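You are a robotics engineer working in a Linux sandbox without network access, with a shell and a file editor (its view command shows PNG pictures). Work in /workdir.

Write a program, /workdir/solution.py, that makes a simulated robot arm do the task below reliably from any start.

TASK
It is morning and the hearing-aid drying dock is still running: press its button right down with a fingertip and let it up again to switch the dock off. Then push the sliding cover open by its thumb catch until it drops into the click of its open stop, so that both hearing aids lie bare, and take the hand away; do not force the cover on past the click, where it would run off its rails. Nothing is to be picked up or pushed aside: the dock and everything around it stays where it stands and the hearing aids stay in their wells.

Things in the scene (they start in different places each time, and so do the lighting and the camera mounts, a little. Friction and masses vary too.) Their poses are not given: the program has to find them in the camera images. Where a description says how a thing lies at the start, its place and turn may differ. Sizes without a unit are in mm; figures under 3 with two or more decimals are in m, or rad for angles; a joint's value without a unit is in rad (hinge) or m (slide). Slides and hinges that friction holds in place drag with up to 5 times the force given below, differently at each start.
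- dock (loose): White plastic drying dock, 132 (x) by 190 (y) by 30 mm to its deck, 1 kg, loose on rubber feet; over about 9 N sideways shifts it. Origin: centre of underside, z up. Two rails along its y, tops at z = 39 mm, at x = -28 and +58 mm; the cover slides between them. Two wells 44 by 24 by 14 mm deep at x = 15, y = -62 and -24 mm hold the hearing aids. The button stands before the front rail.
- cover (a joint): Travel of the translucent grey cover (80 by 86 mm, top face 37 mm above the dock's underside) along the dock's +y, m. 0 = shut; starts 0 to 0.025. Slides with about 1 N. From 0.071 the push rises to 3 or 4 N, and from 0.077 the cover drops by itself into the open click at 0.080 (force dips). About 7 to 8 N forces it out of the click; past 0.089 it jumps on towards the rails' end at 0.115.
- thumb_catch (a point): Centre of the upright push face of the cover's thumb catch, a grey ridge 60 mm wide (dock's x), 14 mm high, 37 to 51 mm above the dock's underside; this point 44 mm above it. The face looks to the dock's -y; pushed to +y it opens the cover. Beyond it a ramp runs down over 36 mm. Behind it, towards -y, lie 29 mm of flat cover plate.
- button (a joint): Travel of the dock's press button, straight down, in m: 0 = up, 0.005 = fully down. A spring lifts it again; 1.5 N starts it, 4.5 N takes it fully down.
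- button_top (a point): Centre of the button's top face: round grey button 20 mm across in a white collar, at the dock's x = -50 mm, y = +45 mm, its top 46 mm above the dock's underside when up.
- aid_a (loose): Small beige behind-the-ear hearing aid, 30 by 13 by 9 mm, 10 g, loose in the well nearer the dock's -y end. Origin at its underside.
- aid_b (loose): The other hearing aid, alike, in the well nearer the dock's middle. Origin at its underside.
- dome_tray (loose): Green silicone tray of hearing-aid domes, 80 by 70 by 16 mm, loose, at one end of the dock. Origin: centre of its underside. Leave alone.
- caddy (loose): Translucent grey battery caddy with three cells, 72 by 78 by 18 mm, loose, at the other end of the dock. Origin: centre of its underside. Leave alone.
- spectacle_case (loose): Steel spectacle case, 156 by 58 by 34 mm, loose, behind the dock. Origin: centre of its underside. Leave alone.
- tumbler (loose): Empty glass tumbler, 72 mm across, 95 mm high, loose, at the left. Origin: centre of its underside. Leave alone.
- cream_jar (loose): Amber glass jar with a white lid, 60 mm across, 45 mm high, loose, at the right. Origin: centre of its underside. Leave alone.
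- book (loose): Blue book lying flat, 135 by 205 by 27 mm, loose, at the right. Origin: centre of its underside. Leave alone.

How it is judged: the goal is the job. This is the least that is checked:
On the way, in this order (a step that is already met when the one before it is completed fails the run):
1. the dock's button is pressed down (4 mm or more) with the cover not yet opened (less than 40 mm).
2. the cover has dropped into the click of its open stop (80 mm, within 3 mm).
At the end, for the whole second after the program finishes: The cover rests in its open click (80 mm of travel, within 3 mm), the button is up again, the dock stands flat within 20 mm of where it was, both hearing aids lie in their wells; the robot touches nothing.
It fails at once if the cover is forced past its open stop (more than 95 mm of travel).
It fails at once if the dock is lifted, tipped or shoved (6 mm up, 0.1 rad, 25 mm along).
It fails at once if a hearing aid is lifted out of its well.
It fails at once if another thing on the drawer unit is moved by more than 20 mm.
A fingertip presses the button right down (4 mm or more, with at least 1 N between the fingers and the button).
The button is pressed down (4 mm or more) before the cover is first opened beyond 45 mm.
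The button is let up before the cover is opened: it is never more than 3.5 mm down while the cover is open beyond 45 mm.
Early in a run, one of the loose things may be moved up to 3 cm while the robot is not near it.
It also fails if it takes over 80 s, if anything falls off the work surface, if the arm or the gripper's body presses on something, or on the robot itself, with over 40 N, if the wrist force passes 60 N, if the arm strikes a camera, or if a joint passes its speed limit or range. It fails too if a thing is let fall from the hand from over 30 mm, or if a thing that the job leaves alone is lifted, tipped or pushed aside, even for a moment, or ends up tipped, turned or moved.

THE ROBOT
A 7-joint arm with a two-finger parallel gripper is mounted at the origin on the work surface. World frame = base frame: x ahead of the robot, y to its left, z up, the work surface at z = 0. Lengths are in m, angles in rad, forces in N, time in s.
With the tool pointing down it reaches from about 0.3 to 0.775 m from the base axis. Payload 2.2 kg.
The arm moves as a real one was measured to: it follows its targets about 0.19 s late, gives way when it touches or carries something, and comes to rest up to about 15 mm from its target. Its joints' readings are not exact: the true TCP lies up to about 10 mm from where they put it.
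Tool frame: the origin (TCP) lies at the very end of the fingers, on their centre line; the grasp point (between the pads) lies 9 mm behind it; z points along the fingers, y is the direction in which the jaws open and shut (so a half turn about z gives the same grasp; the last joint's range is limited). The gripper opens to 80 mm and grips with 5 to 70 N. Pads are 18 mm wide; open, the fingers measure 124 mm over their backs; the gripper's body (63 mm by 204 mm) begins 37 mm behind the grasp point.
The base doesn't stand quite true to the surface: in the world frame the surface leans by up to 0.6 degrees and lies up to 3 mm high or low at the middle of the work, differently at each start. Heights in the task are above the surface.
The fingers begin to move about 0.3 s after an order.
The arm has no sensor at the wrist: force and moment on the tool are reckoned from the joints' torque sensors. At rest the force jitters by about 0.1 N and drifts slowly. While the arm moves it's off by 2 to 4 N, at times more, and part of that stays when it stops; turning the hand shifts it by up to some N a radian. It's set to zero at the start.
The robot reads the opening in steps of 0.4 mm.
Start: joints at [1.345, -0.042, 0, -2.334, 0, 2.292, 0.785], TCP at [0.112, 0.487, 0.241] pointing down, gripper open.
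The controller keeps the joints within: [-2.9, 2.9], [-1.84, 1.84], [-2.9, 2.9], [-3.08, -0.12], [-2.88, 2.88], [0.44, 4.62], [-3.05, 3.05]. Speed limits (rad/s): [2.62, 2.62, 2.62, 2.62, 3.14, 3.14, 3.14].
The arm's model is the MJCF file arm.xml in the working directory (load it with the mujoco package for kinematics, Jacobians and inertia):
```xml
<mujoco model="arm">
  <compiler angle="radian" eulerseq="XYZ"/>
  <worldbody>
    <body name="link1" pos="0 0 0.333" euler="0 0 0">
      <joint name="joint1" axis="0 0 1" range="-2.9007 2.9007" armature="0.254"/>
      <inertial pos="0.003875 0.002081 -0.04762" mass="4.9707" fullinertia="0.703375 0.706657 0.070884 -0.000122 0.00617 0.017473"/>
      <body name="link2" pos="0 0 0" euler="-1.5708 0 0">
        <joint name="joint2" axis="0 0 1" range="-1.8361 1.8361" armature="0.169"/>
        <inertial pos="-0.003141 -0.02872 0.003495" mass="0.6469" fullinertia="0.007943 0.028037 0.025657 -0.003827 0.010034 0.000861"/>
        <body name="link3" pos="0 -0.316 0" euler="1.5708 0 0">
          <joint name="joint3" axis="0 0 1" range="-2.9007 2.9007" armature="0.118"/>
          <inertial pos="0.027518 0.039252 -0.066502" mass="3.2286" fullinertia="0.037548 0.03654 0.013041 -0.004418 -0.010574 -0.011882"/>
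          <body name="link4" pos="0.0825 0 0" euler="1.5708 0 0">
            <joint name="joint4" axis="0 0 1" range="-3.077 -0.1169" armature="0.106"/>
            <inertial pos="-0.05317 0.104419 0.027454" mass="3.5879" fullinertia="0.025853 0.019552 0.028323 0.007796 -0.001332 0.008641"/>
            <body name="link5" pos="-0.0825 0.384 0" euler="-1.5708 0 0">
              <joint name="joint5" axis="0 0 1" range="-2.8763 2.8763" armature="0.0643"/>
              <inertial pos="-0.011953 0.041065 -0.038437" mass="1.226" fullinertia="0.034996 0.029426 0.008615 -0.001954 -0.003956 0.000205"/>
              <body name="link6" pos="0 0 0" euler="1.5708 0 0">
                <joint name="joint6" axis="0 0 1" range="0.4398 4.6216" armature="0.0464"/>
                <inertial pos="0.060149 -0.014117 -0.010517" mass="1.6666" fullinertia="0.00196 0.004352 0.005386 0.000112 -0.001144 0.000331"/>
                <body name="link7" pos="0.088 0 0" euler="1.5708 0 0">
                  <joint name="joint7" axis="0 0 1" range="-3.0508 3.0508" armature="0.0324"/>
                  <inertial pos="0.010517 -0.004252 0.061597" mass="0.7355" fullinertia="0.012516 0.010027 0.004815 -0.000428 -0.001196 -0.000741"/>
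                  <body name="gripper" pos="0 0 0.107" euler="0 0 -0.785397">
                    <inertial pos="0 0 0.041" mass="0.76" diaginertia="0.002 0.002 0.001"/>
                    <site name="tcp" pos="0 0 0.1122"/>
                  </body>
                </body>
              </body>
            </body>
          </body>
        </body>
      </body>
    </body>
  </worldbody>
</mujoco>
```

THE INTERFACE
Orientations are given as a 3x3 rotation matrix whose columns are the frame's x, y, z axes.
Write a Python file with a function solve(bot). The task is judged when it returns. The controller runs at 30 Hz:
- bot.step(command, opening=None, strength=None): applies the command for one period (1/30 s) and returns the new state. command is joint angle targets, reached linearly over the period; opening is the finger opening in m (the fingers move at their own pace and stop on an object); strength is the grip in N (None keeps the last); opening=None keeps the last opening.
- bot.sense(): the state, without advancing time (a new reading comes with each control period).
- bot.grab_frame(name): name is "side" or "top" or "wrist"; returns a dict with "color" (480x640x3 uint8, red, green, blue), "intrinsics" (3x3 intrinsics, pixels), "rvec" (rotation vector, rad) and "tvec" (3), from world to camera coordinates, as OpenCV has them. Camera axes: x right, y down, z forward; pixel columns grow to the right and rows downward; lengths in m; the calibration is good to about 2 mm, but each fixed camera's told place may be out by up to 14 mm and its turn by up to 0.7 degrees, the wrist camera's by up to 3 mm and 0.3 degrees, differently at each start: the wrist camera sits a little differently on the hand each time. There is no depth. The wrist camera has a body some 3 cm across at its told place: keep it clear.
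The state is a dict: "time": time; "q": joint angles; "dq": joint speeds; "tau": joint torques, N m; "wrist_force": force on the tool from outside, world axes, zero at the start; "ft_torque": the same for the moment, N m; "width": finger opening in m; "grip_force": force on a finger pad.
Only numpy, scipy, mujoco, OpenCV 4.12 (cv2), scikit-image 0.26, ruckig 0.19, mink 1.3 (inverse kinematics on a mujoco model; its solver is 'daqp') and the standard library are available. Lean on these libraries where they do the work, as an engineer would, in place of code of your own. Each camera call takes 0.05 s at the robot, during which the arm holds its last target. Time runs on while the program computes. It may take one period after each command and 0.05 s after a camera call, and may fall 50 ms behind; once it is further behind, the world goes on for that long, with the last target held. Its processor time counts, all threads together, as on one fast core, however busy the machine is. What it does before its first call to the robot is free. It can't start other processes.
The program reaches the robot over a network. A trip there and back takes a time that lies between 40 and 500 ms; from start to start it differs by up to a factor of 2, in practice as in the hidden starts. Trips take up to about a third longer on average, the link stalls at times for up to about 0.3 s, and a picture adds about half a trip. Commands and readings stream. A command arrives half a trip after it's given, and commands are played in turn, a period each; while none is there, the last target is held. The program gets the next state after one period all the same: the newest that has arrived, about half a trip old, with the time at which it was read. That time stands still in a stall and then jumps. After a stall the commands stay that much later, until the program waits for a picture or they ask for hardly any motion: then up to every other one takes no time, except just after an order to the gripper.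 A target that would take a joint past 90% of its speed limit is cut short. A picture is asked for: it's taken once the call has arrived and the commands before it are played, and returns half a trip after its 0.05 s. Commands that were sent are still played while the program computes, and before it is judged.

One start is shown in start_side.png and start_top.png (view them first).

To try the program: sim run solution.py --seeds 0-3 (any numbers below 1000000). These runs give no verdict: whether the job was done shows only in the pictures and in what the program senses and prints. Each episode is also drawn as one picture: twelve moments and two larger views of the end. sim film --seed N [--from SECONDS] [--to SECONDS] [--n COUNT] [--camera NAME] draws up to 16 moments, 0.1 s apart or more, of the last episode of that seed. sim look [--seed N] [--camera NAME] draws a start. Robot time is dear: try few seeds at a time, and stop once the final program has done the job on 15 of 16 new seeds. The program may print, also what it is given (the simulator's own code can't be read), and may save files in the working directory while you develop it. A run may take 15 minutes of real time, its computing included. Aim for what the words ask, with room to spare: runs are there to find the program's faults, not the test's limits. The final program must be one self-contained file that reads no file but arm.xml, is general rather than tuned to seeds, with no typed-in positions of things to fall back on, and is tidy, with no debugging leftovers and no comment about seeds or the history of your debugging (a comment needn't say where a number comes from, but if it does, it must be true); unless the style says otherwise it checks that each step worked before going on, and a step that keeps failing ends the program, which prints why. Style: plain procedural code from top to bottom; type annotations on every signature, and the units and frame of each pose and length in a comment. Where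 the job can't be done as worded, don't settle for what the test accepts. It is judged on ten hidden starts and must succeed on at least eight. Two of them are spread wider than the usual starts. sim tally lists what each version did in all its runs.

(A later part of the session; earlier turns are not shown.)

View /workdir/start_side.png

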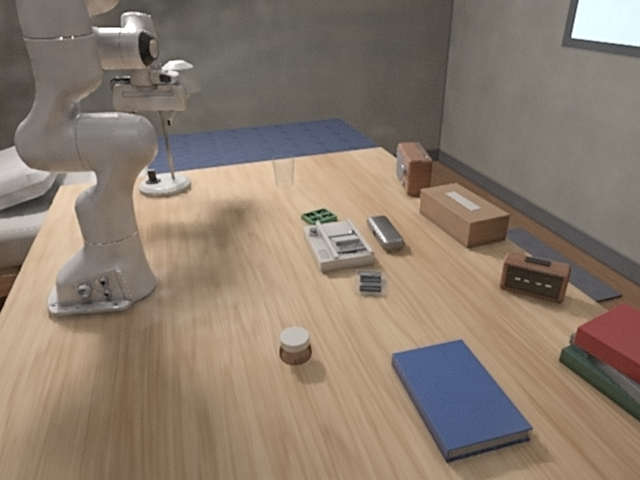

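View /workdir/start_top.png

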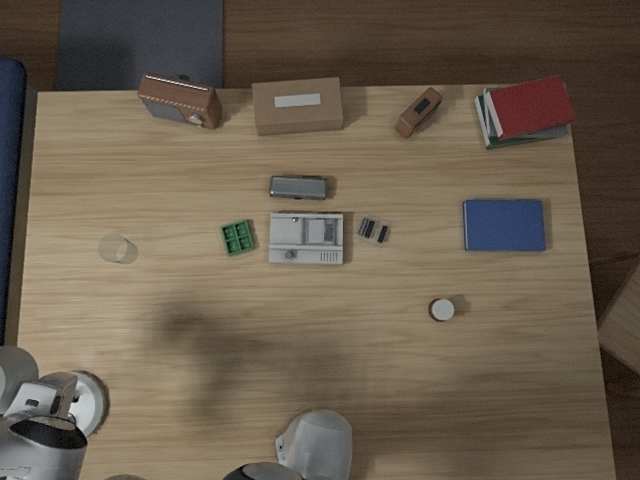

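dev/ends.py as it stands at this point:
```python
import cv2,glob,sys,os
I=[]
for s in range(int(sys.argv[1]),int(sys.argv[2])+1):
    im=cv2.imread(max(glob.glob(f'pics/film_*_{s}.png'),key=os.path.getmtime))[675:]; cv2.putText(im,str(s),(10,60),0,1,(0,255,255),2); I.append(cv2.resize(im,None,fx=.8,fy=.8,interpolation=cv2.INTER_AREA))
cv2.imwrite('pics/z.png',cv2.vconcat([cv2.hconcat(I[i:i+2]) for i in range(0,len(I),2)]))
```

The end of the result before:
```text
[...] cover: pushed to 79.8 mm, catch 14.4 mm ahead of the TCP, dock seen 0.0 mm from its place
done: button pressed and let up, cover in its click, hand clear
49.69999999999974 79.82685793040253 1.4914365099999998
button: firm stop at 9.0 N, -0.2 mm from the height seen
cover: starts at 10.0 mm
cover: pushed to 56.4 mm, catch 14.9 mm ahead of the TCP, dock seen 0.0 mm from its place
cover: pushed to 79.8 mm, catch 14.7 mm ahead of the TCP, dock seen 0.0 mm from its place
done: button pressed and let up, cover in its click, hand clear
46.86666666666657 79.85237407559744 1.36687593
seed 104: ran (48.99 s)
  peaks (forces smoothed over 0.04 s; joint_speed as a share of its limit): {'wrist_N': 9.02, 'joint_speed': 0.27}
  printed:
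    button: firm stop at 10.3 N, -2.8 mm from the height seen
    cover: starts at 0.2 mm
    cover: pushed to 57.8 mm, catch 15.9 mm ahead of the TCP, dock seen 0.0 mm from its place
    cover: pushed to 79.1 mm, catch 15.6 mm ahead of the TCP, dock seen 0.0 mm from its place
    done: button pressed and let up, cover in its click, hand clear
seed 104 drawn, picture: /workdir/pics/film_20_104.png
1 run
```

```bash
cd /workdir; sim run solution.py --seeds 200-203 | grep -v drawn
```

```text
seed 200: ran (49.75 s)
  peaks (forces smoothed over 0.04 s; joint_speed as a share of its limit): {'wrist_N': 10.14, 'joint_speed': 0.28}
  printed:
    button: firm stop at 10.8 N, -0.7 mm from the height seen
    cover: starts at 14.0 mm
    cover: pushed to 58.1 mm, catch 15.8 mm ahead of the TCP, dock seen 0.1 mm from its place
    cover: pushed to 79.1 mm, catch 15.5 mm ahead of the TCP, dock seen 0.1 mm from its place
    done: button pressed and let up, cover in its click, hand clear
seed 201: ran (50.51 s)
  peaks (forces smoothed over 0.04 s; joint_speed as a share of its limit): {'wrist_N': 10.14, 'joint_speed': 0.27}
  printed:
    button: firm stop at 10.1 N, -0.9 mm from the height seen
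    cover: starts at 3.4 mm
    cover: pushed to 57.6 mm, catch 15.5 mm ahead of the TCP, dock seen 0.0 mm from its place
    cover: pushed to 79.1 mm, catch 15.2 mm ahead of the TCP, dock seen 0.0 mm from its place
    done: button pressed and let up, cover in its click, hand clear
seed 202: ran (50.51 s)
  peaks (forces smoothed over 0.04 s; joint_speed as a share of its limit): {'wrist_N': 9.76, 'joint_speed': 0.27}
  printed:
    button: firm stop at 9.9 N, -1.3 mm from the height seen
    cover: starts at 13.1 mm
    cover: pushed to 59.0 mm, catch 16.8 mm ahead of the TCP, dock seen 0.0 mm from its place
    cover: pushed to 79.3 mm, catch 16.6 mm ahead of the TCP, dock seen 0.0 mm from its place
    done: button pressed and let up, cover in its click, hand clear
seed 203: ran (49.03 s)
  peaks (forces smoothed over 0.04 s; joint_speed as a share of its limit): {'wrist_N': 11.22, 'joint_speed': 0.28}
  printed:
    button: firm stop at 10.8 N, +0.5 mm from the height seen
    cover: starts at 23.2 mm
    cover: pushed to 57.3 mm, catch 14.7 mm ahead of the TCP, dock seen 0.0 mm from its place
    cover: pushed to 79.4 mm, catch 14.4 mm ahead of the TCP, dock seen 0.1 mm from its place
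    done: button pressed and let up, cover in its click, hand clear
4 run
```

```bash
cd /workdir; sim run solution.py --seeds 204-207 | grep -v drawn; python dev/ends.py 200 207
```

View /workdir/pics/z.png

```text
seed 204: ran (51.17 s)
  peaks (forces smoothed over 0.04 s; joint_speed as a share of its limit): {'wrist_N': 10.15, 'joint_speed': 0.28}
  printed:
    button: firm stop at 8.9 N, -0.9 mm from the height seen
    cover: starts at 2.2 mm
    cover: pushed to 58.2 mm, catch 15.9 mm ahead of the TCP, dock seen 0.0 mm from its place
    cover: pushed to 79.2 mm, catch 15.7 mm ahead of the TCP, dock seen 0.0 mm from its place
    done: button pressed and let up, cover in its click, hand clear
seed 205: ran (49.79 s)
  peaks (forces smoothed over 0.04 s; joint_speed as a share of its limit): {'wrist_N': 8.95, 'joint_speed': 0.27}
  printed:
    button: firm stop at 8.6 N, -2.6 mm from the height seen
    cover: starts at 11.1 mm
    cover: pushed to 58.9 mm, catch 16.6 mm ahead of the TCP, dock seen 0.0 mm from its place
    cover: pushed to 79.3 mm, catch 16.2 mm ahead of the TCP, dock seen 0.0 mm from its place
    done: button pressed and let up, cover in its click, hand clear
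seed 206: ran (50.84 s)
  peaks (forces smoothed over 0.04 s; joint_speed as a share of its limit): {'wrist_N': 9.83, 'joint_speed': 0.28}
  printed:
    button: firm stop at 8.8 N, -0.7 mm from the height seen
    cover: starts at 5.2 mm
    cover: pushed to 57.9 mm, catch 15.1 mm ahead of the TCP, dock seen 0.1 mm from its place
    cover: pushed to 79.2 mm, catch 14.7 mm ahead of the TCP, dock seen 0.1 mm from its place
    done: button pressed and let up, cover in its click, hand clear
seed 207: ran (50.65 s)
  peaks (forces smoothed over 0.04 s; joint_speed as a share of its limit): {'wrist_N': 9.19, 'joint_speed': 0.28}
  printed:
    button: firm stop at 8.2 N, -1.7 mm from the height seen
    cover: starts at 15.9 mm
    cover: pushed to 59.4 mm, catch 16.9 mm ahead of the TCP, dock seen 0.1 mm from its place
    cover: pushed to 79.2 mm, catch 16.7 mm ahead of the TCP, dock seen 0.0 mm from its place
    done: button pressed and let up, cover in its click, hand clear
4 run
```

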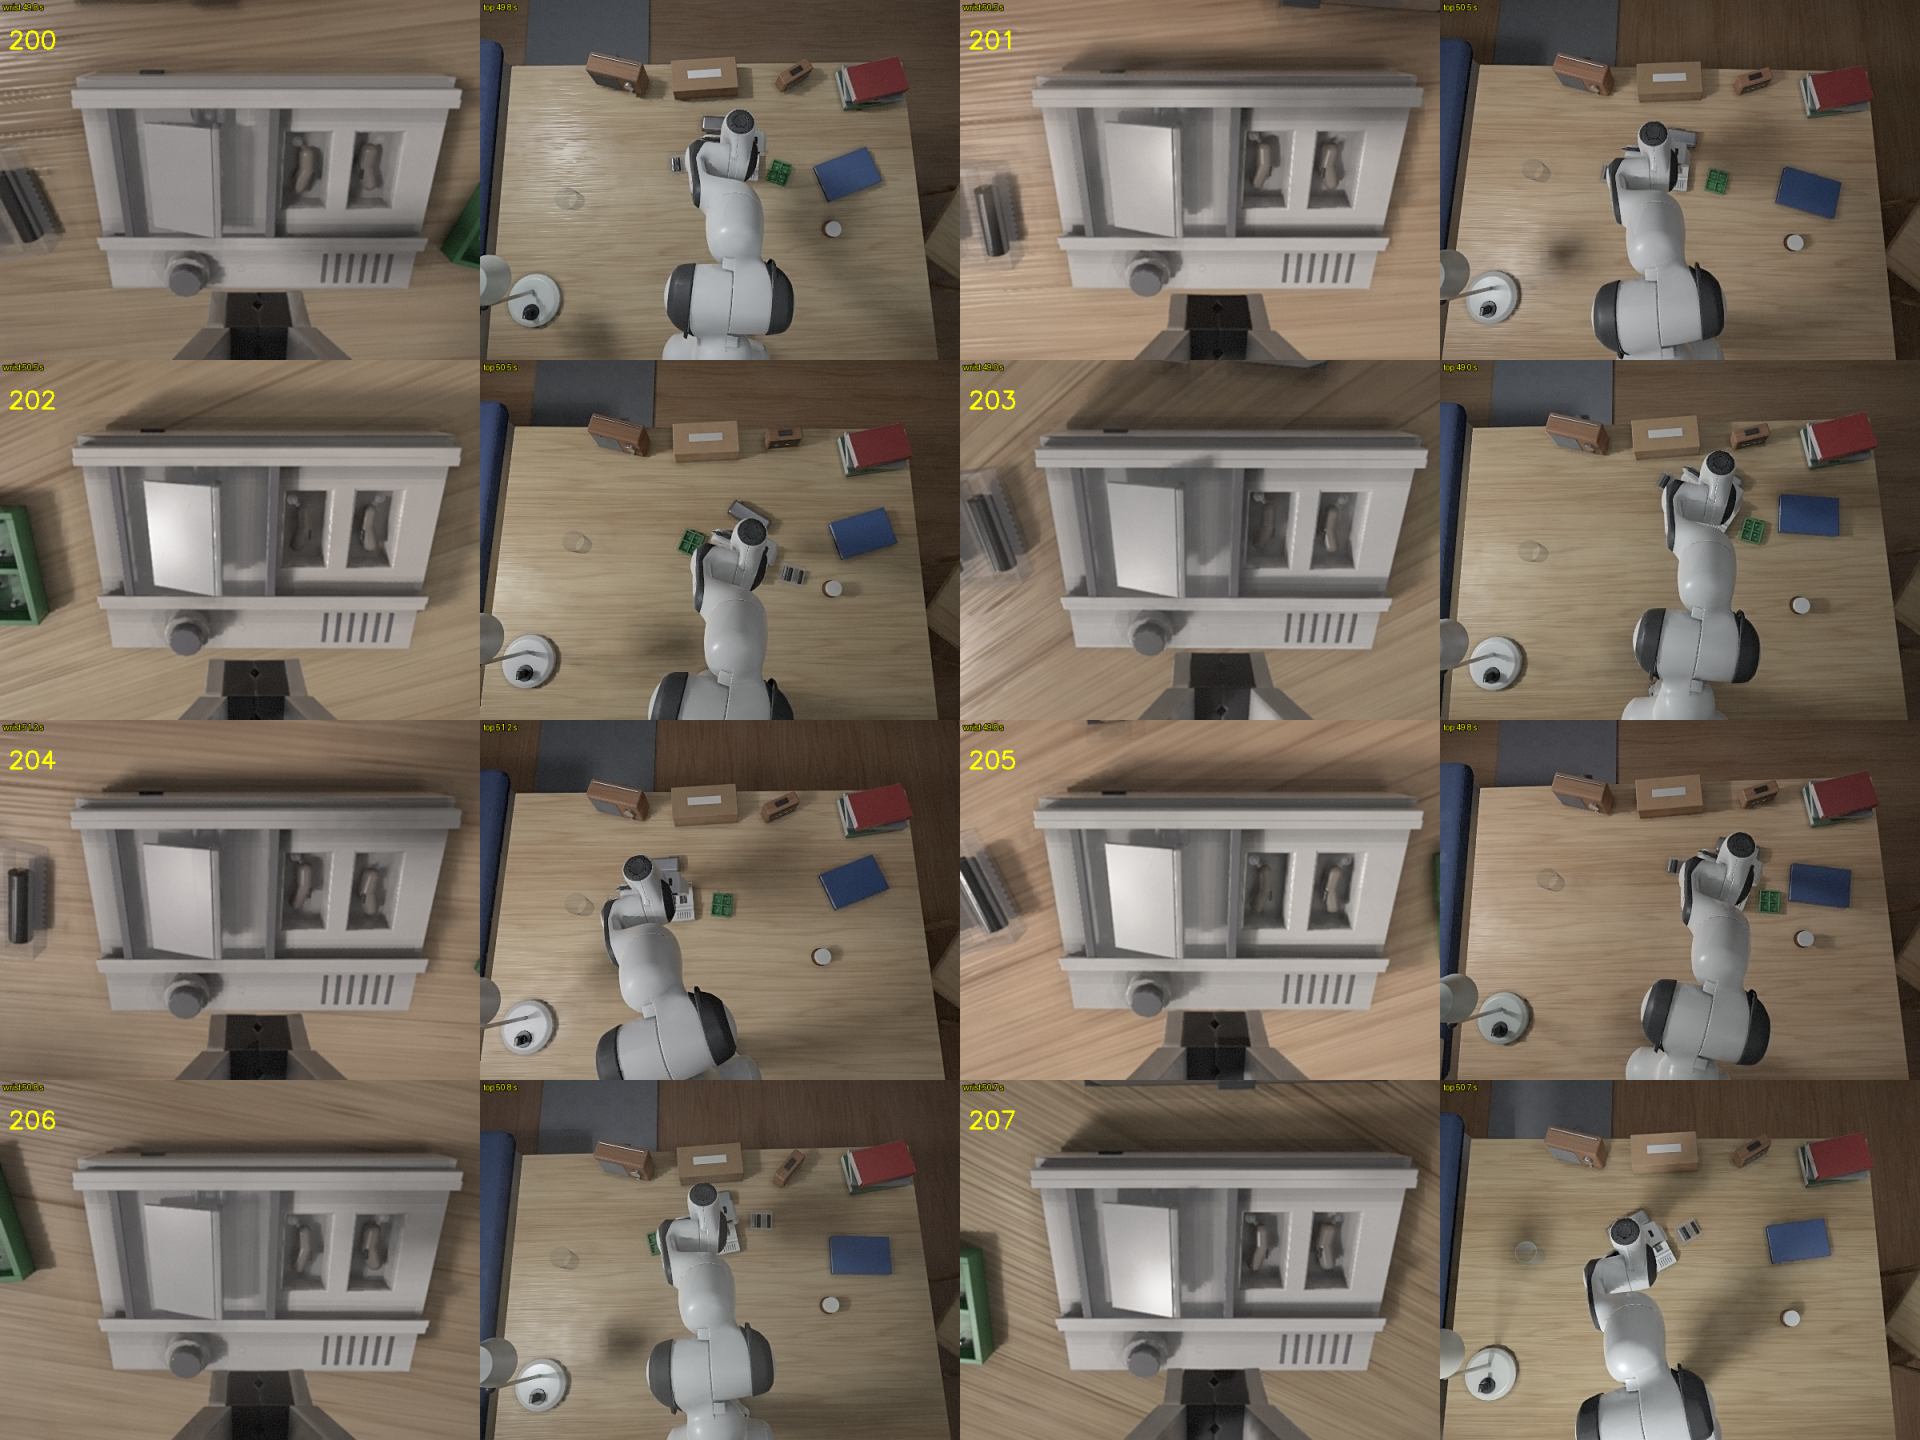

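```bash
cd /workdir; sim run solution.py --seeds 208-211 | grep -v drawn
```

```text
seed 208: ran (52.17 s)
  peaks (forces smoothed over 0.04 s; joint_speed as a share of its limit): {'wrist_N': 8.29, 'joint_speed': 0.28}
  printed:
    button: firm stop at 9.0 N, -3.4 mm from the height seen
    cover: starts at 5.0 mm
    cover: pushed to 56.8 mm, catch 13.8 mm ahead of the TCP, dock seen 0.1 mm from its place
    cover: pushed to 79.3 mm, catch 13.5 mm ahead of the TCP, dock seen 0.0 mm from its place
    done: button pressed and let up, cover in its click, hand clear
seed 209: ran (50.45 s)
  peaks (forces smoothed over 0.04 s; joint_speed as a share of its limit): {'wrist_N': 8.43, 'joint_speed': 0.27}
  printed:
    button: firm stop at 7.2 N, -3.3 mm from the height seen
    cover: starts at -0.5 mm
    cover: pushed to 58.3 mm, catch 15.8 mm ahead of the TCP, dock seen 0.0 mm from its place
    cover: pushed to 79.0 mm, catch 15.6 mm ahead of the TCP, dock seen 0.0 mm from its place
    done: button pressed and let up, cover in its click, hand clear
seed 210: ran (52.68 s)
  peaks (forces smoothed over 0.04 s; joint_speed as a share of its limit): {'wrist_N': 9.05, 'joint_speed': 0.28}
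  printed:
    button: firm stop at 8.4 N, -1.9 mm from the height seen
    cover: starts at 23.5 mm
    cover: pushed to 56.5 mm, catch 13.5 mm ahead of the TCP, dock seen 0.0 mm from its place
    cover: pushed to 79.2 mm, catch 13.3 mm ahead of the TCP, dock seen 0.0 mm from its place
    done: button pressed and let up, cover in its click, hand clear
seed 211: ran (51.78 s)
  peaks (forces smoothed over 0.04 s; joint_speed as a share of its limit): {'wrist_N': 9.14, 'joint_speed': 0.27}
  printed:
    button: firm stop at 10.2 N, -1.8 mm from the height seen
    cover: starts at 4.7 mm
    cover: pushed to 58.1 mm, catch 15.5 mm ahead of the TCP, dock seen 0.1 mm from its place
    cover: pushed to 79.3 mm, catch 15.2 mm ahead of the TCP, dock seen 0.1 mm from its place
    done: button pressed and let up, cover in its click, hand clear
4 run
```

```bash
cd /workdir; sim run solution.py --seeds 212-215 | grep -v drawn; python dev/ends.py 208 215; sim tally
```

View /workdir/pics/z.png

```text
seed 212: ran (51.73 s)
  peaks (forces smoothed over 0.04 s; joint_speed as a share of its limit): {'wrist_N': 8.39, 'joint_speed': 0.28}
  printed:
    button: firm stop at 7.3 N, -3.2 mm from the height seen
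    cover: starts at 1.2 mm
    cover: pushed to 59.4 mm, catch 16.3 mm ahead of the TCP, dock seen 0.1 mm from its place
    cover: pushed to 79.1 mm, catch 15.9 mm ahead of the TCP, dock seen 0.1 mm from its place
    done: button pressed and let up, cover in its click, hand clear
seed 213: ran (51.53 s)
  peaks (forces smoothed over 0.04 s; joint_speed as a share of its limit): {'wrist_N': 8.79, 'joint_speed': 0.27}
  printed:
    button: firm stop at 8.9 N, -2.5 mm from the height seen
    cover: starts at 3.6 mm
    cover: pushed to 57.8 mm, catch 15.1 mm ahead of the TCP, dock seen 0.0 mm from its place
    cover: pushed to 79.2 mm, catch 14.9 mm ahead of the TCP, dock seen 0.0 mm from its place
    done: button pressed and let up, cover in its click, hand clear
seed 214: ran (50.23 s)
  peaks (forces smoothed over 0.04 s; joint_speed as a share of its limit): {'wrist_N': 9.76, 'joint_speed': 0.28}
  printed:
    button: firm stop at 9.9 N, -1.3 mm from the height seen
    cover: starts at 1.8 mm
    cover: pushed to 56.2 mm, catch 14.0 mm ahead of the TCP, dock seen 0.2 mm from its place
    cover: pushed to 79.2 mm, catch 13.7 mm ahead of the TCP, dock seen 0.2 mm from its place
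    done: button pressed and let up, cover in its click, hand clear
seed 215: ran (51.91 s)
  peaks (forces smoothed over 0.04 s; joint_speed as a share of its limit): {'wrist_N': 9.8, 'joint_speed': 0.28}
  printed:
    button: firm stop at 10.2 N, -1.0 mm from the height seen
    cover: starts at 12.6 mm
    cover: pushed to 57.4 mm, catch 14.9 mm ahead of the TCP, dock seen 0.1 mm from its place
    cover: pushed to 79.2 mm, catch 14.6 mm ahead of the TCP, dock seen 0.1 mm from its place
    done: button pressed and let up, cover in its click, hand clear
4 run
version 1, dev/ex1.py: 2 runs, on seeds 0-1; peak wrist force 1 N, highest fall 0 mm, largest shift of a thing to be left alone 0 mm
version 2, dev/logged.py: 2 runs, on seeds 2-3; peak wrist force 8 N, highest fall 0 mm, largest shift of a thing to be left alone 0 mm
version 3, dev/logged.py: 2 runs, on seeds 3-4; peak wrist force 10 N, highest fall 0 mm, largest shift of a thing to be left alone 2 mm
version 4, dev/logged.py: 3 runs, on seeds 4-6; peak wrist force 27 N, highest fall 0 mm, largest shift of a thing to be left alone 0 mm
version 5, solution.py: 9 runs, on seeds 5,100-107; peak wrist force 11 N, highest fall 0 mm, largest shift of a thing to be left alone 0 mm
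version 6, dev/logged.py: 1 runs, on seeds 104; peak wrist force 8 N, highest fall 0 mm, largest shift of a thing to be left alone 0 mm
version 7, solution.py as it stands: 17 runs, on seeds 104,200-215; peak wrist force 11 N, highest fall 0 mm, largest shift of a thing to be left alone 0 mm
```

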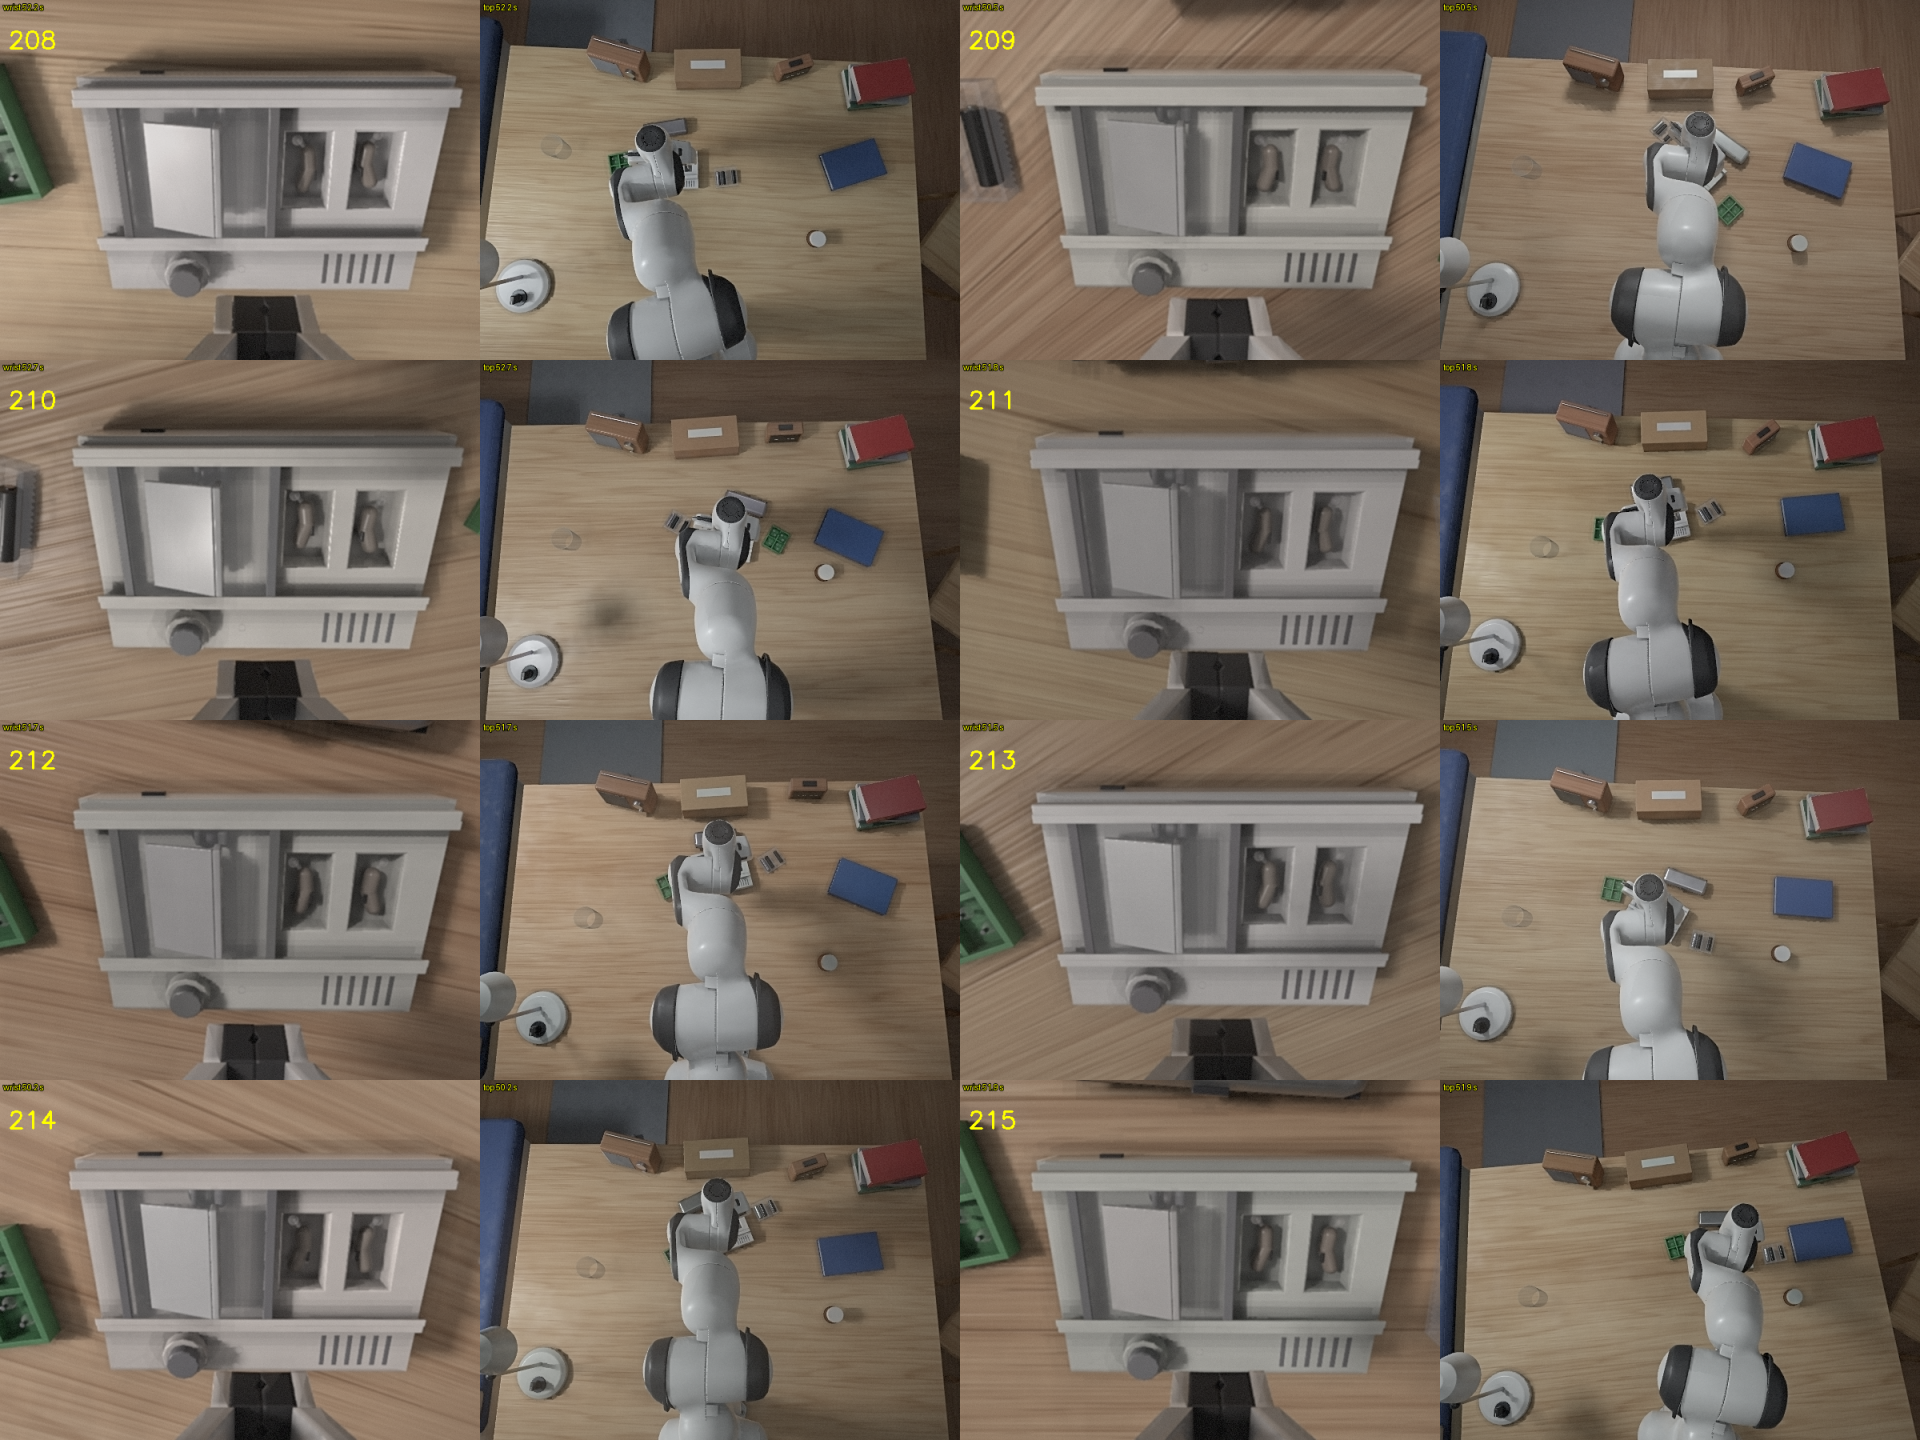

